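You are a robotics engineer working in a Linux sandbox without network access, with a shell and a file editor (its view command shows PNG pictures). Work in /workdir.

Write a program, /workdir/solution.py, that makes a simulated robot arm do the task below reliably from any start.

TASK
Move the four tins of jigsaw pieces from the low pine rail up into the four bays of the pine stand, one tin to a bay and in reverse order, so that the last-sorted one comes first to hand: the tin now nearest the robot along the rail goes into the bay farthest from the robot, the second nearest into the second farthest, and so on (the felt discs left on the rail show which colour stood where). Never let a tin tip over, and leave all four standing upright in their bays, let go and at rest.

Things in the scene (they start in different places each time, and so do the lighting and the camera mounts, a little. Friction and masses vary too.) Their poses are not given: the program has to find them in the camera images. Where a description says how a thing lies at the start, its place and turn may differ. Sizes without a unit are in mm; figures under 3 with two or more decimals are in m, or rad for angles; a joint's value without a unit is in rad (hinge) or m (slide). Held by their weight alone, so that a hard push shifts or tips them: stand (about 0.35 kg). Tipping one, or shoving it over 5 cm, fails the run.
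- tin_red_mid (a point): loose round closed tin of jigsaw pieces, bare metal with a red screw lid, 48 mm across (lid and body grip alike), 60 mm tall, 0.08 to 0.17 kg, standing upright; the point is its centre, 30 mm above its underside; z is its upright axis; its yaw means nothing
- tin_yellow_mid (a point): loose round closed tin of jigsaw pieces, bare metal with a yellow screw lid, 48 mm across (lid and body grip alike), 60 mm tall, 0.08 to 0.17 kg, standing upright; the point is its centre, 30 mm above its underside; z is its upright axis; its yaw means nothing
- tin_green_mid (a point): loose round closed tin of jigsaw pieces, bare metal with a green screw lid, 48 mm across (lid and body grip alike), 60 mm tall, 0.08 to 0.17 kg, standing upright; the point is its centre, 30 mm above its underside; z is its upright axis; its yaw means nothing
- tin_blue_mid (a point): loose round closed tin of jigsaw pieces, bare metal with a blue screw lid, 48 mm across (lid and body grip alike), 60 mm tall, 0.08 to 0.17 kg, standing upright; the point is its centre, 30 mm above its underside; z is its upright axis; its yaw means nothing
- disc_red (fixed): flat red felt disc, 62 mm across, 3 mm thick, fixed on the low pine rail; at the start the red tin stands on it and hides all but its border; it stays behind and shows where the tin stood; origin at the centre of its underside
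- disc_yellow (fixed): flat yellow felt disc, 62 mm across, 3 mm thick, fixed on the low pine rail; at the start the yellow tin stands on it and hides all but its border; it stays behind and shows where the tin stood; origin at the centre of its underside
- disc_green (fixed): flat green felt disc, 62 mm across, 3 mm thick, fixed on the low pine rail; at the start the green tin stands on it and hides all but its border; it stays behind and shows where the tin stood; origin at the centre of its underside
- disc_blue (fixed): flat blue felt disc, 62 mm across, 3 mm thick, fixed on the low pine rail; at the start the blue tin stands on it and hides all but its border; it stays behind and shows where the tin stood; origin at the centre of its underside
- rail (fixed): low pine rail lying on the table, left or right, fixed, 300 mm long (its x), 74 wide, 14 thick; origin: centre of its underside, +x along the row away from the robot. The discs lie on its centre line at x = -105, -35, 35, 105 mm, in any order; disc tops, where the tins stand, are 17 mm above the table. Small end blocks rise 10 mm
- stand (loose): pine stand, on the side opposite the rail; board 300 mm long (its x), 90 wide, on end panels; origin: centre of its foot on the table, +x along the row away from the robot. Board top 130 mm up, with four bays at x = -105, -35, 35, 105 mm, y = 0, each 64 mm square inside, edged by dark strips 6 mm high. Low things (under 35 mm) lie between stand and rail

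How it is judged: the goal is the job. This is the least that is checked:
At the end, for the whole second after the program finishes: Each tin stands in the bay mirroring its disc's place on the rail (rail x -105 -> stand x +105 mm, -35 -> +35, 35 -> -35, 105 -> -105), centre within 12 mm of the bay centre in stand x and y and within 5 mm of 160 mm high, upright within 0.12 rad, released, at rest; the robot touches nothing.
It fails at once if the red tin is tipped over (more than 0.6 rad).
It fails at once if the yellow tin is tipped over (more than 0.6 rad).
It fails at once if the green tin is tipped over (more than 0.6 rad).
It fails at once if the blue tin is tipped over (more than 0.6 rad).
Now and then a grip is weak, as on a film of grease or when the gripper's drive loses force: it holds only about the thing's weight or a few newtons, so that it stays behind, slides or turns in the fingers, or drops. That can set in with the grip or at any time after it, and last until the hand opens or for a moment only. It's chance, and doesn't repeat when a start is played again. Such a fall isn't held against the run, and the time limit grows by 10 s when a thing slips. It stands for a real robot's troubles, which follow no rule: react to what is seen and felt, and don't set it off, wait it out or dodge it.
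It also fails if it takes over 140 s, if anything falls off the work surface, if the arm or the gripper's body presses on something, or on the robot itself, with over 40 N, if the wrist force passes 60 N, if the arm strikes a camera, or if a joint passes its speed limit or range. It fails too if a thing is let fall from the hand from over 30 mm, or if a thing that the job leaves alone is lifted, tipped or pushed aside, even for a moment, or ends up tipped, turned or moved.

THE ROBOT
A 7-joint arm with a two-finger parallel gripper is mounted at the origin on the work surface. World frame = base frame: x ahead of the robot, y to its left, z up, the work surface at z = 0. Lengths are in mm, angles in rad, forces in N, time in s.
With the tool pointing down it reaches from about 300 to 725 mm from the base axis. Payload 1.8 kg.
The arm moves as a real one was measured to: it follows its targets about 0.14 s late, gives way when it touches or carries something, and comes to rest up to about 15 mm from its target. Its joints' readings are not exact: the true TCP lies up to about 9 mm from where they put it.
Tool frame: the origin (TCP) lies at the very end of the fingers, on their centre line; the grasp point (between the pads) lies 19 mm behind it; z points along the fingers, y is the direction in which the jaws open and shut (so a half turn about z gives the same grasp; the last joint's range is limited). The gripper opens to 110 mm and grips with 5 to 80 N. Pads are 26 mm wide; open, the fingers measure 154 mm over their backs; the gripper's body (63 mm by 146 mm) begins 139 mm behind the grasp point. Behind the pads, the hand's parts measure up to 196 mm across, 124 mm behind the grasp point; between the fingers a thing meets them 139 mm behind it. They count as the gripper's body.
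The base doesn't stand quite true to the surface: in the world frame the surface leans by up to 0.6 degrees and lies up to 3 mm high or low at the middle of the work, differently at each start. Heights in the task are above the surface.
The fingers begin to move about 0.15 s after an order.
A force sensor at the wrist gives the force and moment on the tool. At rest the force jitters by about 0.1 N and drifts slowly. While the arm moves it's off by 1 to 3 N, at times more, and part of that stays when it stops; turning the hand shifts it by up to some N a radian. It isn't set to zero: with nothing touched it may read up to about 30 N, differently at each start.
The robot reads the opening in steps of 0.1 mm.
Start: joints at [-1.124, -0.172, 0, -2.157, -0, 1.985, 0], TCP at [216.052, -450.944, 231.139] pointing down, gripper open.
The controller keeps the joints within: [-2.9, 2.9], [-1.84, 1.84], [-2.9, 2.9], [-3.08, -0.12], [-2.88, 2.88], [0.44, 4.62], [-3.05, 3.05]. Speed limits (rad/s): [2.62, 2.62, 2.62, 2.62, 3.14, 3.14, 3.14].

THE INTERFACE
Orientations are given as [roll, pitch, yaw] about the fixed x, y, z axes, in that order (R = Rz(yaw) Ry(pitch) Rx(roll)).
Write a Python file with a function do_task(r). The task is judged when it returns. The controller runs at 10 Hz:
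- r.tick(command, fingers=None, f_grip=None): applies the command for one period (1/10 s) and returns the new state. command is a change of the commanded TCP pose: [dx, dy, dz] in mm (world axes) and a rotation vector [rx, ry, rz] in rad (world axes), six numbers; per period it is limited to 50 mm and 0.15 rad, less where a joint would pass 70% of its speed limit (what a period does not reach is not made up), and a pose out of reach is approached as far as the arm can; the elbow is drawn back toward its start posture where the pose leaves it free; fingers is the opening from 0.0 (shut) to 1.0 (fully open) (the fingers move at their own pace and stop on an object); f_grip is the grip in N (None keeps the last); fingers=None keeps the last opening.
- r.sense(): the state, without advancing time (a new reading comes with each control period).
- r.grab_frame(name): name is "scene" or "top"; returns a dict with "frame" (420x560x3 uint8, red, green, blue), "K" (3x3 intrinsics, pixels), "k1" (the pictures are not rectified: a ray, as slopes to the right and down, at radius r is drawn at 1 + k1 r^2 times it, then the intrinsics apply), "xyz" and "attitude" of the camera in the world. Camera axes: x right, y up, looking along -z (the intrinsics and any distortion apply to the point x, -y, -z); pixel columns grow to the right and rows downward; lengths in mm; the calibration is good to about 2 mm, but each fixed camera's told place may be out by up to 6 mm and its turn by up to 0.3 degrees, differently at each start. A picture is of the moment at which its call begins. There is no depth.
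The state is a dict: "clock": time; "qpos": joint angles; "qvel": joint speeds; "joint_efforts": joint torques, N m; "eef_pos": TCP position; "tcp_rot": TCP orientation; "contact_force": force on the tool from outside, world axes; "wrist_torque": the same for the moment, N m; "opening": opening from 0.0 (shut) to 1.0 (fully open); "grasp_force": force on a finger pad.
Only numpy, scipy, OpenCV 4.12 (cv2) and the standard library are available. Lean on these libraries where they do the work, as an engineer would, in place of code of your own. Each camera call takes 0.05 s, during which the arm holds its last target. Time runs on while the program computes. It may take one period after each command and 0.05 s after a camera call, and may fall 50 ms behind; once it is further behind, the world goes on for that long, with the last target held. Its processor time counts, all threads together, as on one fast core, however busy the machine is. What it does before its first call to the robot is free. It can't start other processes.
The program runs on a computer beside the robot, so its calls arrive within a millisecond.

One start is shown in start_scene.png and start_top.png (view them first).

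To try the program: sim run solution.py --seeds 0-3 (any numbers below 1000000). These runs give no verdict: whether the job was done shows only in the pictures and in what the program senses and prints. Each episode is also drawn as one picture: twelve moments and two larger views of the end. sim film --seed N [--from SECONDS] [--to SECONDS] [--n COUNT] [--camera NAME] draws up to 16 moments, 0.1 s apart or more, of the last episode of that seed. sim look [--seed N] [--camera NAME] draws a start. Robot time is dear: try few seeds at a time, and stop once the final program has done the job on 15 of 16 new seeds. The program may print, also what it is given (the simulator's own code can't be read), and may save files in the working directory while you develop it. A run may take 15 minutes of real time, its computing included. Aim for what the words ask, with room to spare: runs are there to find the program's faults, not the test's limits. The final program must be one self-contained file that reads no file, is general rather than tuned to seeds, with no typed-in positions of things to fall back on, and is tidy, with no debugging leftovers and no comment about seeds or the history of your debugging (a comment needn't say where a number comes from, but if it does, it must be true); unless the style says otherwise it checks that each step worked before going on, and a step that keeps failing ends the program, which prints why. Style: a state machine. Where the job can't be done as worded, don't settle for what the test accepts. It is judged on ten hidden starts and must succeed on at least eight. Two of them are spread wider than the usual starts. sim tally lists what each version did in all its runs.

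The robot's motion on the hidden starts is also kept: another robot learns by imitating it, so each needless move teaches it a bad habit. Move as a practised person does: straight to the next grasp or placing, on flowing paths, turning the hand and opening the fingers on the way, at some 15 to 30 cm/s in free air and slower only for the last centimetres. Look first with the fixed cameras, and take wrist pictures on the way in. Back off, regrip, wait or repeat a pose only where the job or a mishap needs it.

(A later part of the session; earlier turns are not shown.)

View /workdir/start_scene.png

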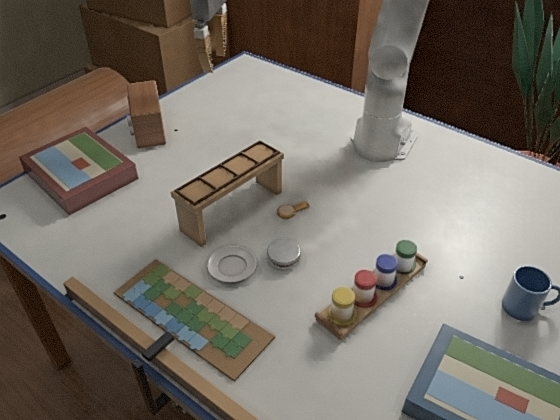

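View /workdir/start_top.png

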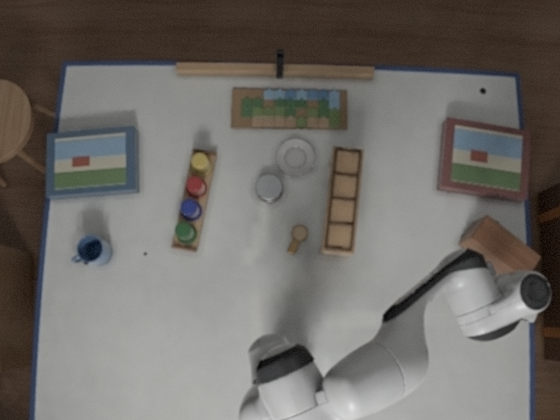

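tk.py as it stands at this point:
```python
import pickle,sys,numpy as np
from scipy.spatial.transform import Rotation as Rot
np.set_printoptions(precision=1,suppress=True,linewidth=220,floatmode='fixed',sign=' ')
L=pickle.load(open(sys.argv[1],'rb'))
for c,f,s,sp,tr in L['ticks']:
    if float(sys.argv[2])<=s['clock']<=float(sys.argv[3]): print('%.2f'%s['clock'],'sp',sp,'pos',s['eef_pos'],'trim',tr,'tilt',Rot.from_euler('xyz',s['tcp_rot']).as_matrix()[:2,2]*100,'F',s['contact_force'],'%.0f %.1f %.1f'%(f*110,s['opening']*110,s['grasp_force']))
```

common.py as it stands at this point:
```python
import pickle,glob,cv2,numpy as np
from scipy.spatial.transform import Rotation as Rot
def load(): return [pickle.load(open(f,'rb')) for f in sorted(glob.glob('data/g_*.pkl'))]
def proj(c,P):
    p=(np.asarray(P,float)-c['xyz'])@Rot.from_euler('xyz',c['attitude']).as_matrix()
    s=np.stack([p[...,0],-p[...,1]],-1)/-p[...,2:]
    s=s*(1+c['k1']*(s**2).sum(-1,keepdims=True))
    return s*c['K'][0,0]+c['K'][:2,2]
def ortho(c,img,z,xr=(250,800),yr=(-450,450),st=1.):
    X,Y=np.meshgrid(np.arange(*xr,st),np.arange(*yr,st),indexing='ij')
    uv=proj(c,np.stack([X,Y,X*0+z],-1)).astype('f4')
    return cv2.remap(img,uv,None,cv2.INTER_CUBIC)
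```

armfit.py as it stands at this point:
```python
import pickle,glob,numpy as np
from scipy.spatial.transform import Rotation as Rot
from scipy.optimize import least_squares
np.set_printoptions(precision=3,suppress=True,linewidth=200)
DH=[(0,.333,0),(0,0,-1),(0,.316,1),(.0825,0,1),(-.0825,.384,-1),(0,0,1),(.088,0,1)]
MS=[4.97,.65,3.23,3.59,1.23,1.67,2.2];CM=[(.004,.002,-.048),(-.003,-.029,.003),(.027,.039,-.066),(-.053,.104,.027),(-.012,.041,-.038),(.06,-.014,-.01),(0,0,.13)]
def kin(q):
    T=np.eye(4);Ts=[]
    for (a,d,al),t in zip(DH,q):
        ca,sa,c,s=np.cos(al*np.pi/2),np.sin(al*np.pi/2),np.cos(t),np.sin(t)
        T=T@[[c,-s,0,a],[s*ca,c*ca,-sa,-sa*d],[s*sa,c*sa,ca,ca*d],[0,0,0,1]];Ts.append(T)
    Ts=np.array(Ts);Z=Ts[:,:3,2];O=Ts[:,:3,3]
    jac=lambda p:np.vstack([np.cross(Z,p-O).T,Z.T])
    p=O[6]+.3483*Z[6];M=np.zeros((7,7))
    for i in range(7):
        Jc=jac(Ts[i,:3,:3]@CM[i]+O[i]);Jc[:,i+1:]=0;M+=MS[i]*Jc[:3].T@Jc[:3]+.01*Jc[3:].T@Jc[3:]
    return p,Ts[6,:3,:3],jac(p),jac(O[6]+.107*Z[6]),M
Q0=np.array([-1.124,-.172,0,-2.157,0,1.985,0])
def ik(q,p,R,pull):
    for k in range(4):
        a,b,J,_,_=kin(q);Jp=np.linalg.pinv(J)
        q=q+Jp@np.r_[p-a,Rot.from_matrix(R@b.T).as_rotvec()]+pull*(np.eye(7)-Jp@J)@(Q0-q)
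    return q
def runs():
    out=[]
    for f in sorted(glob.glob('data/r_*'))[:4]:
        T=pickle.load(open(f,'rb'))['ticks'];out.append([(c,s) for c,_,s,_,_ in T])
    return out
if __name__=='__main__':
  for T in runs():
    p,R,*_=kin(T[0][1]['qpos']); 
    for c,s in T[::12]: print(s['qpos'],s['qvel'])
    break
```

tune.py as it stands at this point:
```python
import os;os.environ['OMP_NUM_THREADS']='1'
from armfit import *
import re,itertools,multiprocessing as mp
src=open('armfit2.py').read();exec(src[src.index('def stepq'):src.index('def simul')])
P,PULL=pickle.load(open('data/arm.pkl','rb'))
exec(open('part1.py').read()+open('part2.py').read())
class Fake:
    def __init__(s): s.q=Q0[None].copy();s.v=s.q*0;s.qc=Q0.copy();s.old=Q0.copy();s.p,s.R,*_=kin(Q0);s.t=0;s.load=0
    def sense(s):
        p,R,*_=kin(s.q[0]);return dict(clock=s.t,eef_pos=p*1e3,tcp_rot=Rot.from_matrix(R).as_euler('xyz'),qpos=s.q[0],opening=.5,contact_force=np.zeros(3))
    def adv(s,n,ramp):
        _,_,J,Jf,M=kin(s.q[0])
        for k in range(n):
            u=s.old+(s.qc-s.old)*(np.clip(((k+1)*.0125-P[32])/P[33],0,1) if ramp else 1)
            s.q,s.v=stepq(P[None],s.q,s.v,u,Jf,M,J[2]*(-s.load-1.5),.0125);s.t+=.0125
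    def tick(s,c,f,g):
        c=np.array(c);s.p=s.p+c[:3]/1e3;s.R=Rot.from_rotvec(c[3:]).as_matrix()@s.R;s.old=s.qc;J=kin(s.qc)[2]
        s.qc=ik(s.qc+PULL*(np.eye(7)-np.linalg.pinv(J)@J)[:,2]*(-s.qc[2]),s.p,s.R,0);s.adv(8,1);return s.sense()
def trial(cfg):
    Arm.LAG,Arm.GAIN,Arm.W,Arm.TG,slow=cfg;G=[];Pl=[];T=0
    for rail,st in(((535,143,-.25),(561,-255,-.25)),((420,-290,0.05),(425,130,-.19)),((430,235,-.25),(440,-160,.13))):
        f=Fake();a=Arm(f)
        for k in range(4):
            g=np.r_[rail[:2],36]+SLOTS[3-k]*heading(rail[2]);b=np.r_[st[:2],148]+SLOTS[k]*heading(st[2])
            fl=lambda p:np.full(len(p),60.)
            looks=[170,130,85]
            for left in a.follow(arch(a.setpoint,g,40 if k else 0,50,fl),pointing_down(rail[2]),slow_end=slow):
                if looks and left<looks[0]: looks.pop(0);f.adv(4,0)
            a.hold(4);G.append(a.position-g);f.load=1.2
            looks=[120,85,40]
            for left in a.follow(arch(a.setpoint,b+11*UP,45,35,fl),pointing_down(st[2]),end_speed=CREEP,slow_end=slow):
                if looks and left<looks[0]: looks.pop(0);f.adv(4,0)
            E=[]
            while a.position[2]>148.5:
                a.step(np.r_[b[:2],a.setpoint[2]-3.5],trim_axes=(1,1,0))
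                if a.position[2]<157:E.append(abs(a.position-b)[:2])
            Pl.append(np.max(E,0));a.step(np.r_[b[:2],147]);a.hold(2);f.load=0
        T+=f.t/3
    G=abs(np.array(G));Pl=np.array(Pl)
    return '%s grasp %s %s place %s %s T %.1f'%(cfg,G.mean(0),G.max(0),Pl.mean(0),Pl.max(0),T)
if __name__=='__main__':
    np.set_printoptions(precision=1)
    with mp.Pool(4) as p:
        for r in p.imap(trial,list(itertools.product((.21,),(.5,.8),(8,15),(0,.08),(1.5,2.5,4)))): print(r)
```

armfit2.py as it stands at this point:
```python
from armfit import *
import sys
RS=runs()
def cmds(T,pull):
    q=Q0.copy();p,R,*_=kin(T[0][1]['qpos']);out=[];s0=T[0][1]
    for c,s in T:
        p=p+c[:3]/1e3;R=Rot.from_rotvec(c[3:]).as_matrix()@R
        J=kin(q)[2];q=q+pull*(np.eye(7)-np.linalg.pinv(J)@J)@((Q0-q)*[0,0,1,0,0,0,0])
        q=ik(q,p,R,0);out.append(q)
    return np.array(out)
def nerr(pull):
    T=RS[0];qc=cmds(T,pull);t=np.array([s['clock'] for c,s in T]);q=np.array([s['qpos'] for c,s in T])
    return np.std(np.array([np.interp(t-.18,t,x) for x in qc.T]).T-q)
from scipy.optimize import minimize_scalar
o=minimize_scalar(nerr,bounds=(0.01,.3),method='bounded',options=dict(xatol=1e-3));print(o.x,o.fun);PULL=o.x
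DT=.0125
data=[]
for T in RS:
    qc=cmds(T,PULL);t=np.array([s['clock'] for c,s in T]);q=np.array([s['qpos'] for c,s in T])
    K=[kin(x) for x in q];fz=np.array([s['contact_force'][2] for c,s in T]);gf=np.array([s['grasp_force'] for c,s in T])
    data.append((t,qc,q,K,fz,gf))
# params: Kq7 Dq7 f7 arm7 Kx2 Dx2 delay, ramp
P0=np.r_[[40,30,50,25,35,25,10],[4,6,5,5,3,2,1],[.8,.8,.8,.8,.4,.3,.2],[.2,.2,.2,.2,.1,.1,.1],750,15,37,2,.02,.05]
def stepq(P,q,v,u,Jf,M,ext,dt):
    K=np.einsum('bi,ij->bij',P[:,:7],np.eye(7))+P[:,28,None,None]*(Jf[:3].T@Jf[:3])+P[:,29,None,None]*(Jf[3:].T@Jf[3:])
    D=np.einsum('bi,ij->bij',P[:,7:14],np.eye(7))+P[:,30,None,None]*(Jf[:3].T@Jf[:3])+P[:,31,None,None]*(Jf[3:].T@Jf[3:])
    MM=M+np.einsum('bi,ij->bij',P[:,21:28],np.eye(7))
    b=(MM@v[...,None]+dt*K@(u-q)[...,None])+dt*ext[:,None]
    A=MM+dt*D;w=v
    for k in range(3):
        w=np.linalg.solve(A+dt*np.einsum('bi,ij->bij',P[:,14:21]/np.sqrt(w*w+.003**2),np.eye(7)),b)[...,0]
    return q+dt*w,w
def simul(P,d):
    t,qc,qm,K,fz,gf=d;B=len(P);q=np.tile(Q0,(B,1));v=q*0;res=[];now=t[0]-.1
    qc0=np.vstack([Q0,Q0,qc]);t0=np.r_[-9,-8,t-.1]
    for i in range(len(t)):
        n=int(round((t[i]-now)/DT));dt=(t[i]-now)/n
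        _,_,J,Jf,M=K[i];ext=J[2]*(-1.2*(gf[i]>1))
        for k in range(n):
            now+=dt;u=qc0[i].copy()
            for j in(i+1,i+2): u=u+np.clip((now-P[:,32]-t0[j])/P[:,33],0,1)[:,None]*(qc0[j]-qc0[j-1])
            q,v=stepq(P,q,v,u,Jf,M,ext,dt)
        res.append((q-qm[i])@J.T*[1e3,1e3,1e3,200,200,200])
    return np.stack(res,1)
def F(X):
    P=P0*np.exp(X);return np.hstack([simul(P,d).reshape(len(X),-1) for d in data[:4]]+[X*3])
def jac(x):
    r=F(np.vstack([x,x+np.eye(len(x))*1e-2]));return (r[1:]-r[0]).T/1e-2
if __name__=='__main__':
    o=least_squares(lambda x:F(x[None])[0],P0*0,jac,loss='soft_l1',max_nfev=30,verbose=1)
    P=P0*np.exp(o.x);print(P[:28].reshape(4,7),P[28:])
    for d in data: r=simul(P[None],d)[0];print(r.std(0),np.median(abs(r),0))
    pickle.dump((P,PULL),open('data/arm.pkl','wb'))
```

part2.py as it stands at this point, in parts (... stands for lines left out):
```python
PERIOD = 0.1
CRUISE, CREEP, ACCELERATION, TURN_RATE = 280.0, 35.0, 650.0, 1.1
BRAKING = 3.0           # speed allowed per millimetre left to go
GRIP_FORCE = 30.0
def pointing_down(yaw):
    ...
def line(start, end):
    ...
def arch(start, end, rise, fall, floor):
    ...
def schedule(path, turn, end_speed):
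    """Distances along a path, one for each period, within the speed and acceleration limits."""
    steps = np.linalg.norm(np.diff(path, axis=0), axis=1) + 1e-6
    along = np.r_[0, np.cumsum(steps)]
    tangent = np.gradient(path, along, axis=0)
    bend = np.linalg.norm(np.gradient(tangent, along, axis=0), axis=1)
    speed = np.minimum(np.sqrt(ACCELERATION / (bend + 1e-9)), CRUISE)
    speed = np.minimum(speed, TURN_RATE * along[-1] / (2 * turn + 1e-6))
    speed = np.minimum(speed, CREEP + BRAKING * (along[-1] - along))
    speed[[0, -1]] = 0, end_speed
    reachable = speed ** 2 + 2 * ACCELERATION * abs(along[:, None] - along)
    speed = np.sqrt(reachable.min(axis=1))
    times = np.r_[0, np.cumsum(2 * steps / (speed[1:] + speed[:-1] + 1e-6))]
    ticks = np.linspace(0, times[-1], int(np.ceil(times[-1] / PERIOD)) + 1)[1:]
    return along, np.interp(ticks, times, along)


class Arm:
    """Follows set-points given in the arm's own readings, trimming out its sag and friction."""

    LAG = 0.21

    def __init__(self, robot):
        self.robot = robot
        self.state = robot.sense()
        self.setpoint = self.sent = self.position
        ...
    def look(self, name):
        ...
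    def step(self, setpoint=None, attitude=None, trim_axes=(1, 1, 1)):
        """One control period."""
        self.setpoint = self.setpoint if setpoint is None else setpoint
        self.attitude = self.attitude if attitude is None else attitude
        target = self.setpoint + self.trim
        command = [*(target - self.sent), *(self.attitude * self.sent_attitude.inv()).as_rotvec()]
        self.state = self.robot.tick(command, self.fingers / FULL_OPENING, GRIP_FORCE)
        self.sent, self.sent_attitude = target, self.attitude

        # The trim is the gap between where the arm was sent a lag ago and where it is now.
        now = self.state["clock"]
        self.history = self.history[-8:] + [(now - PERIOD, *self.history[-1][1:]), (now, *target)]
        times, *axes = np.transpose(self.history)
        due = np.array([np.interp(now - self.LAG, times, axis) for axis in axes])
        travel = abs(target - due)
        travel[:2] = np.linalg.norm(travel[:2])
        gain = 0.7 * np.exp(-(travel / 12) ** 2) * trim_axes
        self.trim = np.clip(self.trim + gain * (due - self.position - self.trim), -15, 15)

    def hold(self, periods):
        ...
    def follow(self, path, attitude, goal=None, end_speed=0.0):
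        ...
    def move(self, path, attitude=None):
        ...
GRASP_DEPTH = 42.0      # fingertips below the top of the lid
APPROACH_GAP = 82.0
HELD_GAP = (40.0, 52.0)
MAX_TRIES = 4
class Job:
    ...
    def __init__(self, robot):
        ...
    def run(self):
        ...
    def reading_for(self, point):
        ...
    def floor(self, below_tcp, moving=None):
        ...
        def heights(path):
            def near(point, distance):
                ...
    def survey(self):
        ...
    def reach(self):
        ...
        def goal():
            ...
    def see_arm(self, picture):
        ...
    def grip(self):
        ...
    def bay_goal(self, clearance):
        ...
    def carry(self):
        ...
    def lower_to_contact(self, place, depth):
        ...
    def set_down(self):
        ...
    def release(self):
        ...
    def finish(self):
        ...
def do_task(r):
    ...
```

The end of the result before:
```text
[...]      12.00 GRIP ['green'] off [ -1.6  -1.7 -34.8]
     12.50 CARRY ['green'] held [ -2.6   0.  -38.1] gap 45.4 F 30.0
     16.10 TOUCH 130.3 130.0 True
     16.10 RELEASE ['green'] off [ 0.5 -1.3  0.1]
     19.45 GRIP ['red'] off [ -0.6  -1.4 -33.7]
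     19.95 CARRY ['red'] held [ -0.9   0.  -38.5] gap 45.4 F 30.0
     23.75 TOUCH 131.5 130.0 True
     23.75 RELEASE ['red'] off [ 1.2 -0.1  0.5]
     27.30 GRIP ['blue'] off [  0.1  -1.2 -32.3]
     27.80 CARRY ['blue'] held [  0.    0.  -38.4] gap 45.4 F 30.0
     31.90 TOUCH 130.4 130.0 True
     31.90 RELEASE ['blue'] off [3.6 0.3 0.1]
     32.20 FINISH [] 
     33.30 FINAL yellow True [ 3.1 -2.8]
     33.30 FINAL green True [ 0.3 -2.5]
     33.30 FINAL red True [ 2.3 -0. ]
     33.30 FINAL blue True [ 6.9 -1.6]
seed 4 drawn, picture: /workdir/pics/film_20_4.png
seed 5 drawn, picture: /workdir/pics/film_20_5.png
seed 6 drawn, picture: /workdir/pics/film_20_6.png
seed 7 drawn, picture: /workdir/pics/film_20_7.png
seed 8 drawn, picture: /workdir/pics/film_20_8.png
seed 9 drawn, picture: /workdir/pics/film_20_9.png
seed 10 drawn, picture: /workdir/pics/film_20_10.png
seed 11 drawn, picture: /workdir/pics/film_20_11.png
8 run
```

```bash
cd /workdir; python3 tk.py data/r_1799213765683601202.pkl 26.7 33.5; echo; python3 tk.py data/r_1799213725170276575.pkl 30.3 32.3; echo;  python3 tk.py data/r_1799213725517565233.pkl 19.7 24.3
cat > crop.py <<'E'
import pickle,sys,cv2,numpy as np
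from common import proj
ims=[]
for f in sys.argv[1:]:
    L=pickle.load(open(f,'rb'));n,d,s=L['shots'][-2];x=L['x'];uv=proj(d,np.r_[x[25:27],170])
    ims.append(cv2.resize(cv2.getRectSubPix(d['frame'],(150,130),tuple(uv)),None,fx=4,fy=4,interpolation=cv2.INTER_CUBIC))
ims+=[ims[0]*0]*(-len(ims)%3)
cv2.imwrite('pics/o.png',np.vstack([np.hstack(ims[j:j+3]) for j in range(0,len(ims),3)])[:,:,::-1])
E
python3 crop.py data/r_17992137{19892692940,25517565233,18835138894,66999198943,65683601202,70798299021}.pkl
```

View /workdir/pics/o.png

```text
26.79 sp [ 420.7  119.3  121.9] pos [ 430.7   86.7  137.6] trim [-3.3 -0.7  8.0] tilt [-1.8 -0.5] F [ 3.0  7.3  4.8] 82 82.0 0.0
26.94 sp [ 415.0  141.5  111.9] pos [ 421.6  114.7  128.8] trim [-3.3 -0.7  8.2] tilt [-1.3 -0.8] F [ 0.6  7.4  4.2] 82 82.0 0.0
27.04 sp [ 411.0  157.4  102.8] pos [ 416.2  131.0  123.6] trim [-3.3 -0.7  8.0] tilt [-0.7 -1.0] F [ 1.8  6.5  5.5] 82 82.0 0.0
27.19 sp [ 408.6  166.4   94.8] pos [ 408.7  151.2  114.9] trim [-3.3 -0.7  7.9] tilt [-0.1 -1.2] F [ 1.5  8.8  5.9] 82 82.0 0.0
27.29 sp [ 408.0  168.3   87.6] pos [ 406.1  159.4  108.9] trim [-3.1 -0.9  6.7] tilt [ 0.1 -1.0] F [ 2.2  9.2  5.8] 82 82.0 0.0
27.39 sp [ 408.0  168.4   75.4] pos [ 405.4  164.1  101.5] trim [-1.7 -1.5  6.2] tilt [ 0.2 -0.6] F [ 1.2  8.2  4.1] 82 82.0 0.0
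27.49 sp [ 408.0  168.4   63.4] pos [ 405.9  166.4   91.5] trim [-0.5 -0.0  6.1] tilt [ 0.3  0.0] F [ 1.7  7.9  6.1] 82 82.0 0.0
27.59 sp [ 408.0  168.5   54.5] pos [ 406.6  167.4   79.8] trim [-0.8  0.5  6.1] tilt [ 0.1  0.5] F [ 1.2  7.0  5.3] 82 82.0 0.0
27.69 sp [ 408.1  168.5   47.9] pos [ 406.8  167.7   68.2] trim [-0.6 -0.1  6.0] tilt [-0.3  0.7] F [ 0.9  6.8  5.2] 82 82.0 0.0
27.79 sp [ 408.2  168.5   42.9] pos [ 406.8  167.8   58.6] trim [ 0.2  0.4  5.7] tilt [-0.7  0.8] F [ 1.1  8.5  5.0] 82 82.0 0.0
27.89 sp [ 408.3  168.5   40.2] pos [ 407.3  168.2   51.7] trim [ 0.4  0.9  5.1] tilt [-0.9  0.9] F [ 1.1  7.6  3.7] 82 82.0 0.0
27.99 sp [ 408.3  168.5   40.2] pos [ 407.5  168.7   47.3] trim [ 0.3  0.4  4.2] tilt [-1.1  0.9] F [ 1.9  7.9  4.4] 56 82.0 0.0
28.09 sp [ 408.3  168.5   40.2] pos [ 407.4  169.0   45.1] trim [ 0.3  0.4  4.2] tilt [-1.2  1.0] F [ 1.8  7.5  3.9] 56 73.0 0.0
28.19 sp [ 408.3  168.5   40.2] pos [ 407.3  169.1   44.7] trim [ 0.3  0.4  4.2] tilt [-1.2  1.0] F [ 1.3  7.4  5.1] 0 58.1 0.0
28.29 sp [ 408.3  168.5   40.2] pos [ 407.5  169.2   44.8] trim [ 0.3  0.4  4.2] tilt [-1.2  1.0] F [ 1.5  9.8  4.9] 0 47.2 1.6
28.39 sp [ 408.3  168.5   40.2] pos [ 407.5  169.2   44.9] trim [ 0.3  0.4  4.2] tilt [-1.1  1.0] F [ 1.8  7.7  3.5] 0 45.4 30.0
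28.49 sp [ 408.3  168.5   43.3] pos [ 407.5  169.3   45.0] trim [ 0.3  0.4  4.2] tilt [-1.1  1.0] F [ 1.6  7.7  3.5] 0 45.4 30.0
28.59 sp [ 408.3  168.5   52.9] pos [ 407.5  169.4   45.0] trim [ 0.8 -0.1  1.1] tilt [-1.2  1.0] F [ 1.6  7.6  3.5] 0 45.4 30.0
28.69 sp [ 408.3  168.5   68.3] pos [ 407.7  169.4   45.5] trim [ 1.0 -0.3  0.4] tilt [-1.2  1.1] F [ 1.3  7.9  2.4] 0 45.4 30.0
28.79 sp [ 408.3  168.5   80.8] pos [ 407.8  168.9   50.0] trim [ 0.9 -0.4  0.5] tilt [-1.6  0.9] F [ 1.5  7.5  1.5] 0 45.4 30.0
28.94 sp [ 408.6  167.8   87.5] pos [ 410.5  168.5   64.6] trim [ 1.1 -0.4  0.5] tilt [-1.5  0.6] F [ 2.3  7.7  3.6] 0 45.4 30.0
29.04 sp [ 411.4  161.2   94.2] pos [ 411.8  167.8   74.0] trim [-0.5 -0.4  2.0] tilt [-1.1  0.5] F [ 2.0  7.9  2.4] 0 45.4 30.0
29.14 sp [ 416.7  148.3  102.5] pos [ 412.6  164.1   82.3] trim [-1.5 -0.0  2.8] tilt [-1.0  0.4] F [ 2.4  8.9  2.7] 0 45.4 30.0
29.24 sp [ 424.5  129.5  112.4] pos [ 414.7  155.6   90.7] trim [-1.6  0.1  2.9] tilt [-1.1  0.5] F [ 0.5  8.9  2.1] 0 45.4 30.0
29.34 sp [ 434.2  106.3  123.2] pos [ 419.9  141.6  100.1] trim [-1.6  0.1  3.0] tilt [-1.1  0.7] F [-0.2  9.8  2.8] 0 45.4 30.0
29.44 sp [ 444.1   82.4  133.3] pos [ 428.2  122.2  110.7] trim [-1.6  0.1  3.0] tilt [-1.0  0.8] F [ 2.4  9.8  1.4] 0 45.4 30.0
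29.54 sp [ 454.1   58.4  143.0] pos [ 438.4   98.5  121.8] trim [-1.6  0.1  3.0] tilt [-0.8  0.9] F [ 0.8  7.3  3.3] 0 45.4 30.0
29.64 sp [ 464.1   34.1  152.2] pos [ 449.1   72.9  132.5] trim [-1.6  0.1  3.0] tilt [-0.5  1.1] F [ 1.7  7.4  1.0] 0 45.4 30.0
29.74 sp [ 474.3    9.7  161.0] pos [ 458.8   47.3  143.2] trim [-1.6  0.1  3.0] tilt [-0.2  1.2] F [ 0.6  6.6  2.6] 0 45.4 30.0
29.84 sp [484.5 -14.8 169.5] pos [ 467.2   22.6  154.5] trim [-1.6  0.1  3.0] tilt [ 0.3  1.3] F [ 0.6  8.4  3.9] 0 45.4 30.0
29.94 sp [494.7 -39.5 177.6] pos [475.2  -1.3 165.7] trim [-1.6  0.1  2.7] tilt [ 0.8  1.4] F [ 1.5  8.1  3.6] 0 45.4 30.0
30.04 sp [504.9 -64.2 185.3] pos [483.8 -24.9 175.7] trim [-1.6  0.1  2.3] tilt [ 1.3  1.6] F [ 0.1  7.1  6.3] 0 45.4 30.0
30.14 sp [515.2 -89.0 192.7] pos [493.2 -48.6 184.0] trim [-1.6  0.1  1.5] tilt [ 1.5  1.6] F [ 3.4  8.5  1.8] 0 45.3 24.5
30.24 sp [ 525.6 -113.9  199.5] pos [503.1 -73.3 190.8] trim [-1.6  0.1  0.6] tilt [ 1.7  1.4] F [ 3.3  8.6  1.7] 0 45.3 24.1
30.34 sp [ 536.0 -138.9  205.8] pos [513.1 -98.9 196.4] trim [-1.6  0.1 -0.4] tilt [ 1.6  0.9] F [ 2.9  6.3  1.7] 0 45.3 24.0
30.44 sp [ 546.4 -164.0  211.5] pos [ 522.9 -125.3  201.4] trim [-1.6  0.1 -1.0] tilt [ 1.4  0.2] F [ 0.2  7.2  1.6] 0 45.3 24.0
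30.54 sp [ 556.9 -189.2  216.3] pos [ 532.4 -152.2  206.2] trim [-1.6  0.1 -1.3] tilt [ 1.1 -0.7] F [ 2.9  9.5  1.1] 0 45.3 24.0
30.64 sp [ 567.5 -214.6  219.7] pos [ 542.1 -178.1  210.7] trim [-1.6  0.1 -1.3] tilt [ 0.9 -1.2] F [ 3.2  8.5  1.4] 0 45.3 24.0
30.79 sp [ 577.6 -238.6  220.9] pos [ 555.7 -211.9  215.0] trim [-1.6  0.1 -1.0] tilt [ 0.6 -1.5] F [ 2.0  6.2  4.0] 0 45.3 24.0
30.94 sp [ 585.4 -256.8  218.8] pos [ 566.6 -236.2  215.5] trim [-1.6  0.1  0.5] tilt [ 0.2 -1.7] F [ 1.7  7.3  2.9] 0 45.3 24.0
31.04 sp [ 590.2 -268.2  213.6] pos [ 573.1 -249.2  214.7] trim [-1.6  0.2  2.6] tilt [ 0.0 -1.7] F [ 2.3  7.8  2.7] 0 45.3 24.0
31.14 sp [ 592.1 -272.6  206.0] pos [ 578.9 -261.7  212.5] trim [-1.6  0.2  4.2] tilt [-0.1 -1.8] F [ 2.9  8.0  2.8] 0 45.3 24.0
31.29 sp [ 592.4 -272.9  194.8] pos [ 583.5 -273.4  204.9] trim [-1.2  0.5  5.2] tilt [-0.6 -2.0] F [ 2.2  6.4  4.3] 0 45.3 24.0
31.39 sp [ 592.5 -272.9  185.1] pos [ 583.7 -273.9  197.7] trim [ 3.5  2.5  5.9] tilt [-1.4 -1.8] F [ 1.5  8.0  3.5] 0 45.3 24.0
31.49 sp [ 592.5 -272.9  177.8] pos [ 586.3 -271.6  190.0] trim [ 5.3  1.9  6.3] tilt [-1.7 -1.6] F [ 1.2  7.2  4.0] 0 45.3 24.0
31.59 sp [ 592.6 -272.9  172.3] pos [ 589.7 -269.6  182.5] trim [ 5.1  0.6  6.7] tilt [-1.8 -1.5] F [ 1.9  7.0  3.1] 0 45.3 24.0
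31.69 sp [ 592.6 -272.9  168.3] pos [ 591.8 -269.2  176.0] trim [ 5.5 -0.4  7.3] tilt [-1.9 -1.4] F [ 2.4  8.1  3.0] 0 45.3 24.0
31.79 sp [ 592.7 -272.9  164.8] pos [ 592.8 -270.3  171.4] trim [ 5.7 -1.3  7.9] tilt [-1.9 -1.3] F [ 2.0  7.5  3.2] 0 45.3 24.0
31.89 sp [ 592.7 -272.9  161.3] pos [ 593.1 -271.8  168.4] trim [ 5.2 -1.6  7.9] tilt [-1.9 -1.2] F [ 2.0  7.5  3.3] 0 45.3 24.0
31.99 sp [ 592.8 -272.9  157.8] pos [ 593.6 -273.1  166.3] trim [ 5.1 -1.4  7.9] tilt [-1.8 -1.1] F [ 1.9  7.2  3.6] 0 45.3 24.0
32.09 sp [ 592.8 -272.9  154.3] pos [ 594.4 -273.6  164.2] trim [ 4.9 -1.1  7.9] tilt [-1.6 -1.0] F [ 1.3  7.1  3.9] 0 45.3 24.0
32.19 sp [ 592.8 -272.9  150.8] pos [ 595.4 -273.4  161.7] trim [ 4.0 -1.0  7.9] tilt [-1.5 -0.8] F [ 1.3  6.8  3.6] 0 45.3 24.0
32.29 sp [ 592.8 -272.9  147.3] pos [ 595.9 -272.9  158.3] trim [ 2.9 -0.9  7.9] tilt [-1.4 -0.7] F [ 1.7  7.5  3.6] 0 45.3 24.0
32.39 sp [ 592.8 -272.9  143.8] pos [ 596.0 -272.7  155.3] trim [ 2.1 -1.1  7.9] tilt [-1.2 -0.6] F [ 0.9  8.0  6.9] 0 45.3 24.0
32.49 sp [ 592.8 -273.0  140.3] pos [ 596.3 -272.6  154.1] trim [ 1.3 -1.2  7.9] tilt [-1.0 -0.5] F [ 1.0  8.3  7.4] 0 45.3 24.0
32.59 sp [ 592.8 -273.0  136.8] pos [ 596.5 -272.6  152.4] trim [ 0.1 -1.2  7.9] tilt [-0.8 -0.4] F [  0.3   8.3  15.6] 0 45.0 30.3
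32.69 sp [ 592.8 -273.0  150.4] pos [ 596.6 -272.7  152.6] trim [-1.0 -1.4  7.9] tilt [-0.7 -0.3] F [ 1.4  8.2  7.3] 82 44.9 30.0
32.79 sp [ 592.8 -273.0  150.4] pos [ 596.6 -272.7  152.6] trim [-1.0 -1.4  7.9] tilt [-0.6 -0.1] F [ 1.6  7.9  4.7] 82 54.0 0.0
32.89 sp [ 592.8 -273.0  150.4] pos [ 596.5 -272.9  152.5] trim [-1.0 -1.4  7.9] tilt [-0.5  0.0] F [ 1.7  7.5  4.6] 82 77.7 0.0
32.99 sp [ 592.8 -273.0  153.6] pos [ 596.5 -272.9  152.4] trim [-1.0 -1.4  7.9] tilt [-0.5  0.2] F [ 1.4  7.3  4.8] 82 81.5 0.0
33.09 sp [ 592.8 -273.0  163.1] pos [ 596.7 -272.8  153.0] trim [-3.5 -1.4  6.6] tilt [-0.3  0.3] F [ 1.4  7.7  4.0] 82 82.0 0.0
33.19 sp [ 592.8 -273.0  178.9] pos [ 596.5 -272.6  156.7] trim [-4.4 -1.5  6.2] tilt [-0.1  0.4] F [ 1.4  7.2  2.9] 82 82.0 0.0
33.29 sp [ 592.8 -273.0  195.1] pos [ 594.7 -271.8  166.4] trim [-4.6 -1.7  6.2] tilt [-0.2  0.6] F [ 1.5  8.4  3.0] 82 82.0 0.0
33.39 sp [ 592.8 -273.0  207.1] pos [ 593.4 -271.3  182.0] trim [-4.9 -2.3  6.2] tilt [-0.1  0.7] F [ 1.4  8.6  4.1] 82 82.0 0.0
33.49 sp [ 592.8 -273.0  216.1] pos [ 592.8 -271.3  199.0] trim [-4.8 -2.9  6.2] tilt [ 0.3  0.7] F [ 2.5  8.6  5.5] 82 82.0 0.0

30.41 sp [ 673.9 -210.3  223.1] pos [ 646.1 -185.5  218.8] trim [-2.2  0.9 -0.1] tilt [-0.0 -1.7] F [-4.3  5.1 -0.5] 0 44.9 30.0
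30.56 sp [ 683.3 -227.1  219.6] pos [ 659.6 -208.5  217.9] trim [-2.2  0.9  1.5] tilt [-0.4 -1.8] F [-3.2  4.7  0.3] 0 44.9 30.0
30.66 sp [ 689.0 -237.3  213.0] pos [ 667.1 -220.9  216.0] trim [-2.2  0.9  3.9] tilt [-0.8 -1.9] F [-3.1  7.3  1.1] 0 44.9 30.0
30.76 sp [ 691.3 -241.3  204.2] pos [ 674.6 -231.5  215.6] trim [-2.2  0.9  5.5] tilt [-0.7 -2.0] F [-2.8  5.1 -0.4] 0 44.9 30.0
30.91 sp [ 691.4 -241.5  192.2] pos [ 681.3 -241.5  206.7] trim [-1.6  1.3  5.6] tilt [-0.8 -2.3] F [-1.8  4.4 -0.3] 0 46.0 12.8
31.01 sp [ 691.4 -241.5  182.5] pos [ 682.1 -241.9  196.0] trim [ 3.7  2.8  5.8] tilt [-1.6 -1.9] F [-3.1  4.5 -0.8] 0 44.9 30.0
31.11 sp [ 691.4 -241.5  175.3] pos [ 684.7 -239.7  185.2] trim [ 5.4  2.1  6.0] tilt [-2.0 -1.5] F [-2.8  5.6 -1.6] 0 44.9 30.0
31.21 sp [ 691.5 -241.5  169.9] pos [ 687.7 -237.4  176.0] trim [ 5.3  0.8  6.6] tilt [-2.1 -1.3] F [-2.6  6.5 -1.1] 0 44.9 30.0
31.31 sp [ 691.5 -241.5  165.9] pos [ 689.8 -236.6  169.4] trim [ 6.3 -0.7  8.1] tilt [-2.1 -1.1] F [-3.2  6.9 -1.4] 0 44.9 30.0
31.41 sp [ 691.5 -241.5  162.4] pos [ 690.5 -237.2  165.9] trim [ 6.7 -2.0 10.1] tilt [-2.1 -0.9] F [-3.1  6.3 -1.2] 0 44.9 30.0
31.51 sp [ 691.5 -241.5  158.9] pos [ 690.9 -238.6  164.5] trim [ 6.4 -2.8 10.1] tilt [-2.0 -0.6] F [-3.5  5.5 -1.0] 0 44.9 30.0
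31.61 sp [ 691.5 -241.5  155.4] pos [ 691.3 -239.9  163.6] trim [ 6.7 -3.2 10.1] tilt [-1.7 -0.4] F [-3.8  5.7 -0.8] 0 44.9 30.0
31.71 sp [ 691.5 -241.5  151.9] pos [ 692.1 -240.6  161.9] trim [ 6.8 -3.4 10.1] tilt [-1.5 -0.2] F [-3.4  6.0 -0.7] 0 44.9 30.0
31.81 sp [ 691.6 -241.5  148.4] pos [ 693.2 -240.7  159.3] trim [ 6.1 -3.6 10.1] tilt [-1.4 -0.1] F [-4.2  6.0  2.0] 0 44.9 30.0
31.91 sp [ 691.6 -241.5  144.9] pos [ 694.3 -240.9  159.1] trim [ 5.3 -3.9 10.1] tilt [-1.1  0.0] F [-4.3  6.3  3.7] 0 44.9 30.0
32.01 sp [ 691.6 -241.5  157.1] pos [ 694.5 -240.9  159.1] trim [ 4.5 -3.9 10.1] tilt [-0.9  0.2] F [-4.3  6.3  2.5] 82 44.9 30.0
32.11 sp [ 691.6 -241.5  157.1] pos [ 694.8 -240.9  159.4] trim [ 4.5 -3.9 10.1] tilt [-0.8  0.3] F [-3.3  6.0  1.1] 82 54.0 0.0
32.21 sp [ 691.6 -241.5  157.1] pos [ 695.3 -240.7  159.8] trim [ 4.5 -3.9 10.1] tilt [-0.7  0.4] F [-3.4  6.1  0.6] 82 77.7 0.0

19.75 sp [ 437.9 -338.7   35.4] pos [ 437.4 -339.1   39.1] trim [ 5.3 -4.9  5.5] tilt [-1.5 -0.7] F [ 1.3 -5.9 -0.8] 0 58.1 0.0
19.85 sp [ 437.9 -338.7   35.4] pos [ 438.5 -339.2   39.6] trim [ 5.3 -4.9  5.5] tilt [-1.3 -0.6] F [ 1.7 -4.9  0.2] 0 47.2 2.4
19.95 sp [ 437.9 -338.7   35.4] pos [ 439.1 -338.9   39.5] trim [ 5.3 -4.9  5.5] tilt [-1.1 -0.5] F [ 0.6 -6.3 -0.9] 0 44.9 30.0
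20.05 sp [ 437.9 -338.7   38.6] pos [ 439.4 -338.8   39.6] trim [ 5.3 -4.9  5.5] tilt [-1.0 -0.4] F [ 0.3 -5.9 -1.3] 0 44.9 30.0
20.15 sp [ 437.9 -338.7   48.1] pos [ 440.0 -338.9   39.8] trim [ 4.3 -4.8  2.8] tilt [-0.8 -0.3] F [ 0.4 -5.8 -2.7] 0 44.9 30.0
20.25 sp [ 437.9 -338.7   63.8] pos [ 441.3 -339.4   41.1] trim [ 3.5 -4.7  2.2] tilt [-0.7 -0.2] F [ 0.7 -5.5 -3.3] 0 44.9 30.0
20.35 sp [ 437.9 -338.7   78.3] pos [ 442.5 -339.6   46.6] trim [ 2.5 -4.3  2.2] tilt [-0.7  0.2] F [ 1.6 -6.6 -3.8] 0 45.5 19.1
20.50 sp [ 438.5 -336.4   88.4] pos [ 444.7 -340.1   63.1] trim [ 0.6 -4.0  2.2] tilt [-0.3  0.5] F [ 1.6 -5.6 -2.1] 0 45.6 18.5
20.60 sp [ 441.2 -326.6  100.1] pos [ 444.9 -338.7   74.6] trim [-2.2 -3.4  2.6] tilt [-0.1  0.6] F [ 0.8 -5.8 -2.6] 0 45.6 18.5
20.70 sp [ 445.8 -309.5  112.9] pos [ 445.3 -333.0   86.4] trim [-2.7 -3.6  2.7] tilt [-0.1  0.9] F [ 0.3 -8.8 -4.4] 0 45.6 18.5
20.80 sp [ 452.0 -286.7  126.0] pos [ 449.0 -321.5   99.6] trim [-2.7 -3.6  2.7] tilt [-0.1  1.2] F [-1.4 -7.8 -3.9] 0 45.6 18.5
20.90 sp [ 458.5 -262.6  137.8] pos [ 455.8 -303.5  113.6] trim [-2.7 -3.6  2.7] tilt [-0.1  1.5] F [ 0.7 -7.6 -2.6] 0 45.6 18.5
21.00 sp [ 465.2 -237.9  148.5] pos [ 464.1 -279.6  127.2] trim [-2.7 -3.6  2.7] tilt [ 0.0  1.7] F [ 1.3 -7.3 -1.6] 0 45.6 18.5
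21.10 sp [ 471.9 -212.9  158.4] pos [ 472.4 -252.2  139.6] trim [-2.7 -3.6  2.6] tilt [ 0.1  1.8] F [ 1.5 -5.6  0.0] 0 45.6 18.5
21.20 sp [ 478.6 -187.6  167.6] pos [ 479.7 -224.2  150.5] trim [-2.7 -3.6  2.5] tilt [ 0.1  1.9] F [ 2.3 -6.2  0.7] 0 45.6 18.5
21.30 sp [ 485.4 -162.0  176.2] pos [ 485.9 -197.0  160.1] trim [-2.7 -3.6  2.4] tilt [-0.0  2.0] F [ 2.8 -4.3 -0.7] 0 45.6 18.5
21.40 sp [ 492.2 -136.3  184.2] pos [ 491.5 -171.1  168.8] trim [-2.7 -3.6  2.3] tilt [-0.1  1.9] F [ 3.2 -4.7 -0.4] 0 45.6 18.5
21.50 sp [ 499.1 -110.3  191.7] pos [ 496.7 -145.6  176.2] trim [-2.7 -3.6  2.1] tilt [-0.2  1.6] F [-0.1 -5.9 -2.1] 0 45.6 18.5
21.60 sp [506.0 -84.3 198.6] pos [ 501.1 -120.0  182.2] trim [-2.7 -3.6  2.0] tilt [-0.2  1.3] F [-0.1 -6.1 -0.8] 0 45.6 18.5
21.70 sp [512.9 -58.2 205.0] pos [505.2 -94.2 187.7] trim [-2.7 -3.6  2.2] tilt [-0.3  1.0] F [-0.0 -7.0 -2.3] 0 45.6 18.5
21.80 sp [519.9 -31.9 210.6] pos [510.1 -68.5 193.7] trim [-2.7 -3.6  2.8] tilt [-0.4  0.7] F [ 2.4 -5.0 -1.3] 0 45.6 18.5
21.90 sp [526.9  -5.4 215.5] pos [515.7 -42.7 200.5] trim [-2.7 -3.6  3.5] tilt [-0.2  0.5] F [ 0.9 -4.8 -1.5] 0 45.6 18.5
22.00 sp [ 533.9   21.1  219.4] pos [520.6 -16.9 208.3] trim [-2.7 -3.6  4.1] tilt [ 0.1  0.2] F [ 0.3 -7.2 -1.7] 0 45.6 18.5
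22.10 sp [ 541.0   47.9  221.9] pos [ 525.2    9.3  216.0] trim [-2.7 -3.6  4.2] tilt [ 0.5  0.1] F [ 2.3 -5.7 -2.4] 0 45.6 18.5
22.25 sp [ 547.7   73.3  222.0] pos [ 531.9   44.9  223.0] trim [-2.7 -3.6  3.4] tilt [ 1.0  0.3] F [ 1.1 -5.0 -0.0] 0 45.6 18.5
22.40 sp [ 552.5   92.6  219.3] pos [ 538.0   71.0  222.6] trim [-2.7 -3.6  2.1] tilt [ 1.0  0.9] F [ 0.7 -4.4 -0.8] 0 45.6 18.5
22.50 sp [ 555.5  104.7  213.4] pos [ 541.1   85.0  219.2] trim [-2.7 -3.6  2.8] tilt [ 0.5  1.2] F [ 0.1 -6.8 -1.9] 0 45.6 18.5
22.60 sp [ 556.6  109.4  205.5] pos [ 543.0   97.1  214.1] trim [-2.7 -3.6  4.1] tilt [-0.2  1.4] F [ 1.0 -5.7 -1.6] 0 45.6 18.5
22.75 sp [ 556.6  109.7  194.3] pos [ 545.3  107.9  204.6] trim [-2.2 -4.0  5.0] tilt [-0.9  1.4] F [ 1.5 -5.0 -2.4] 0 45.6 18.5
22.85 sp [ 556.5  109.8  184.6] pos [ 547.6  109.4  198.1] trim [ 4.5 -4.6  5.7] tilt [-1.1  1.5] F [-0.1 -5.3 -2.1] 0 45.6 18.5
22.95 sp [ 556.6  109.8  177.3] pos [ 551.4  108.3  190.8] trim [ 5.4 -4.1  6.0] tilt [-1.0  1.4] F [ 0.4 -4.7 -2.9] 0 45.6 18.5
23.05 sp [ 556.6  109.8  172.0] pos [ 554.7  107.0  183.0] trim [ 4.2 -3.4  6.4] tilt [-1.1  1.5] F [ 1.3 -5.9 -2.9] 0 45.6 18.5
23.15 sp [ 556.6  109.8  167.9] pos [ 556.5  107.0  176.3] trim [ 5.3 -2.3  6.8] tilt [-1.3  1.6] F [ 0.2 -5.7 -3.1] 0 45.6 18.5
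23.25 sp [ 556.7  109.8  164.4] pos [ 557.7  108.1  171.5] trim [ 5.3 -1.7  7.2] tilt [-1.5  1.7] F [ 0.1 -5.9 -2.4] 0 45.6 18.5
23.35 sp [ 556.8  109.8  160.9] pos [ 558.4  109.7  168.5] trim [ 3.9 -1.7  7.2] tilt [-1.5  1.7] F [ 0.6 -5.9 -2.4] 0 45.6 18.5
23.45 sp [ 556.8  109.8  157.4] pos [ 558.7  110.8  166.4] trim [ 3.6 -2.1  7.2] tilt [-1.5  1.7] F [ 1.3 -5.7 -2.5] 0 45.6 18.5
23.55 sp [ 556.8  109.8  153.9] pos [ 558.6  110.9  163.9] trim [ 3.4 -2.5  7.2] tilt [-1.4  1.7] F [-0.1 -5.4 -2.6] 0 45.6 18.5
23.65 sp [ 556.8  109.8  150.4] pos [ 558.3  110.4  161.0] trim [ 2.5 -2.7  7.2] tilt [-1.4  1.7] F [-0.0 -5.8 -3.0] 0 45.6 18.5
23.75 sp [ 556.8  109.8  146.9] pos [ 557.8  109.8  157.5] trim [ 2.2 -2.7  7.2] tilt [-1.4  1.6] F [ 0.4 -6.2 -2.9] 0 45.6 18.5
23.85 sp [ 556.8  109.8  143.4] pos [ 557.9  109.6  155.1] trim [ 2.3 -2.5  7.2] tilt [-1.2  1.6] F [ 0.6 -5.9 -0.1] 0 45.6 18.5
23.95 sp [ 556.9  109.8  139.9] pos [ 558.2  109.6  154.1] trim [ 1.7 -2.5  7.2] tilt [-1.0  1.6] F [-0.0 -6.1  1.1] 0 45.6 18.5
24.05 sp [ 556.9  109.8  152.1] pos [ 558.3  109.5  153.3] trim [ 1.1 -2.4  7.2] tilt [-0.9  1.5] F [ 0.8 -5.9 -0.4] 82 45.6 18.5
24.15 sp [ 556.9  109.8  152.1] pos [ 558.3  109.5  153.3] trim [ 1.1 -2.4  7.2] tilt [-0.9  1.5] F [ 0.4 -6.2 -1.4] 82 54.6 0.0
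24.25 sp [ 556.9  109.8  152.1] pos [ 558.3  109.6  153.2] trim [ 1.1 -2.4  7.2] tilt [-0.9  1.4] F [ 0.9 -5.5 -0.9] 82 77.9 0.0
```

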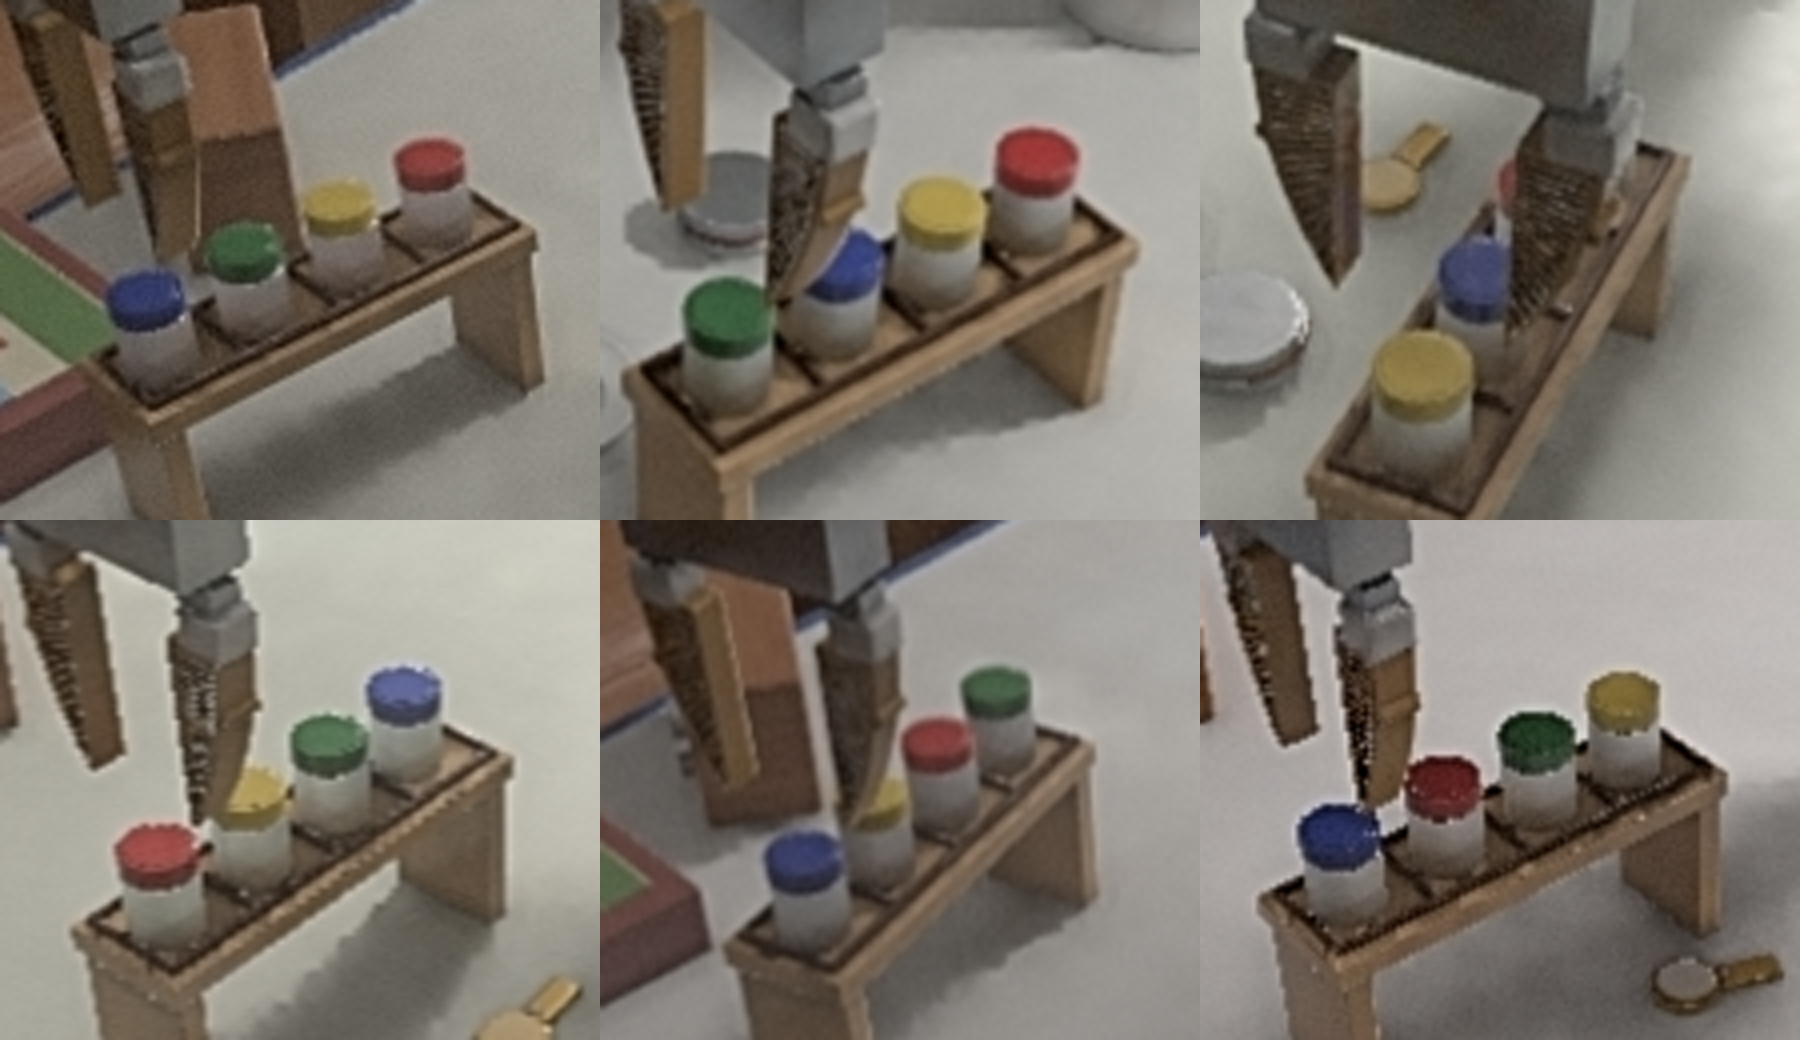

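```bash
cd /workdir; python3 - <<'E'
s=open('armfit.py').read().replace("'data/r_*'))[:4]","'data/r_*'))[2:8]");open('armfit.py','w').write(s)
s=open('armfit2.py').read()
s=s.replace("750,15,37,2,.02,.05]","750,15,37,2,.02,.05,[5.]*7,5]").replace("+dt*ext[:,None]","+dt*(ext+(P[:,34:41]-5)+(P[:,41:42]-5)*Jf[2])[...,None]").replace("data[:4]","data").replace("max_nfev=30","max_nfev=20")
open('armfit2.py','w').write(s)
s=open('part2.py').read()
s=s.replace("np.interp(now - self.LAG, times, axis) for axis in axes]","np.interp(now - lag, times, axis) for lag, axis in zip(self.LAGS, axes)]").replace("LAG = 0.21","LAGS = (0.25, 0.25, 0.17)\n    GAIN = 0.7\n    W = 12").replace("0.7 * np.exp(-(travel / 12)","self.GAIN * np.exp(-(travel / self.W)")
open('part2.py','w').write(s)
s=open('tune.py').read()
s=s.replace("Arm.LAG,Arm.GAIN,Arm.W,Arm.TG,slow=cfg","global BRAKING;Arm.LAGS,Arm.GAIN,Arm.W,BRAKING=cfg").replace(",slow_end=slow","").replace("-s.load-1.5","-s.load")
s=s.replace("(.21,),(.5,.8),(8,15),(0,.08),(1.5,2.5,4)","((.21,)*3,(.25,.25,.17),(.3,.25,.15),(.35,.3,.17)),(.4,.7,1),(5,12),(3,)")
open('tune.py','w').write(s)
E
time OMP_NUM_THREADS=1 python3 armfit2.py; python3 tune.py
```

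```text
0.07736025788229456 0.016673573362352433
The maximum number of function evaluations is exceeded.
Function evaluations 20, initial cost 4.4007e+04, final cost 1.4537e+03, first-order optimality 7.90e+01.
[[40.873 33.268 78.601 28.659 38.472 24.374 10.315]
 [ 6.918  7.167  8.661  6.39   2.682  2.243  1.104]
 [ 1.153  1.617  0.862  1.048  1.029  0.365  0.437]
 [ 0.122  0.188  0.566  0.198  0.037  0.046  0.043]] [390.201  16.229  37.532   2.313   0.007   0.13    5.402   5.336   4.983   5.464   4.966   5.168   4.977   3.192]
[0.52  0.614 1.16  0.275 0.236 0.227] [0.309 0.362 0.431 0.14  0.119 0.13 ]
[0.578 0.577 1.18  0.247 0.3   0.214] [0.374 0.393 0.369 0.145 0.128 0.12 ]
[0.65  0.606 1.169 0.293 0.269 0.263] [0.423 0.369 0.525 0.155 0.168 0.108]
[0.495 0.604 1.253 0.274 0.283 0.207] [0.267 0.443 0.486 0.134 0.131 0.136]
[0.557 0.743 1.347 0.198 0.245 0.183] [0.349 0.575 0.422 0.127 0.124 0.133]
[0.581 0.547 1.28  0.226 0.263 0.189] [0.423 0.34  0.395 0.137 0.164 0.136]
((0.21, 0.21, 0.21), 0.4, 5, 3) grasp [0.7 0.8 3.6] [1.6 2.3 5.3] place [1.4 1.2] [3.  2.7] T 30.6
((0.21, 0.21, 0.21), 0.4, 12, 3) grasp [0.7 0.7 4. ] [1.8 2.3 6.2] place [1.7 1.3] [3.5 2.7] T 30.8
((0.21, 0.21, 0.21), 0.7, 5, 3) grasp [0.8 0.7 3.7] [1.9 1.9 5.5] place [1.6 1.3] [3.1 2.9] T 30.7
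((0.21, 0.21, 0.21), 0.7, 12, 3) grasp [1.  0.8 3.9] [2.5 1.9 5.3] place [1.9 1.3] [4.1 2.7] T 30.9
((0.21, 0.21, 0.21), 1, 5, 3) grasp [1.  0.9 3.6] [2.1 1.9 5.7] place [1.7 1.3] [3.4 2.8] T 30.8
((0.21, 0.21, 0.21), 1, 12, 3) grasp [0.9 0.9 3.7] [1.9 1.7 4.7] place [2.2 1.2] [3.9 2.5] T 31.0
((0.25, 0.25, 0.17), 0.4, 5, 3) grasp [0.9 0.8 3.4] [1.7 2.3 5.3] place [1.2 1.1] [2.7 2.4] T 30.6
((0.25, 0.25, 0.17), 0.4, 12, 3) grasp [0.8 0.8 1.2] [1.6 2.5 2.7] place [1.4 1.1] [3.2 2.6] T 30.6
((0.25, 0.25, 0.17), 0.7, 5, 3) grasp [0.7 0.6 3.3] [1.5 1.9 4.9] place [1.3 1.1] [2.9 2.6] T 30.7
((0.25, 0.25, 0.17), 0.7, 12, 3) grasp [0.9 0.8 1.1] [2.3 2.7 2.4] place [1.7 1.1] [3.4 2.7] T 30.6
((0.25, 0.25, 0.17), 1, 5, 3) grasp [0.9 0.7 3. ] [2.4 1.6 4.7] place [1.4 1. ] [2.9 2.5] T 30.7
((0.25, 0.25, 0.17), 1, 12, 3) grasp [1.2 0.9 1.2] [2.6 2.4 2.6] place [2.  1.2] [3.6 2.5] T 30.6
((0.3, 0.25, 0.15), 0.4, 5, 3) grasp [1.1 0.8 2.8] [2.  2.3 4.6] place [1.  1.1] [2.3 2.5] T 30.6
((0.3, 0.25, 0.15), 0.4, 12, 3) grasp [0.9 0.7 0.7] [1.8 2.4 1.7] place [1.1 1.1] [2.6 2.7] T 30.6
((0.3, 0.25, 0.15), 0.7, 5, 3) grasp [0.7 0.7 2.3] [1.5 2.1 3.8] place [1.1 1. ] [2.6 2.7] T 30.7
((0.3, 0.25, 0.15), 0.7, 12, 3) grasp [0.9 0.8 0.8] [1.7 2.5 1.4] place [1.3 1.1] [3.  2.8] T 30.5
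((0.3, 0.25, 0.15), 1, 5, 3) grasp [1.1 0.8 1.8] [2.7 1.7 3.2] place [1.3 1. ] [2.9 2.5] T 30.7
((0.3, 0.25, 0.15), 1, 12, 3) grasp [1.7 0.9 1.1] [3.5 2.4 2. ] place [1.7 1.1] [2.9 2.5] T 30.4
((0.35, 0.3, 0.17), 0.4, 5, 3) grasp [1.4 1.  3.4] [2.5 2.2 5.5] place [0.9 1. ] [1.8 2.3] T 30.6
((0.35, 0.3, 0.17), 0.4, 12, 3) grasp [1.4 0.8 1.1] [2.6 2.5 2.8] place [1. 1.] [2.2 2.2] T 30.6
((0.35, 0.3, 0.17), 0.7, 5, 3) grasp [1.4 1.  3.2] [2.4 2.  5.1] place [1. 1.] [2.1 2.5] T 30.7
((0.35, 0.3, 0.17), 0.7, 12, 3) grasp [0.8 1.3 0.9] [1.9 3.5 1.8] place [1.3 1. ] [2.8 2.5] T 30.6
((0.35, 0.3, 0.17), 1, 5, 3) grasp [1.3 1.  3. ] [2.2 1.9 4.9] place [1.3 1.1] [2.4 2.6] T 30.7
((0.35, 0.3, 0.17), 1, 12, 3) grasp [1.1 3.1 0.9] [3.  5.5 2.2] place [1.5 1.4] [2.4 3.1] T 30.6

real	1m18.960s
user	1m18.429s
sys	0m0.152s
```

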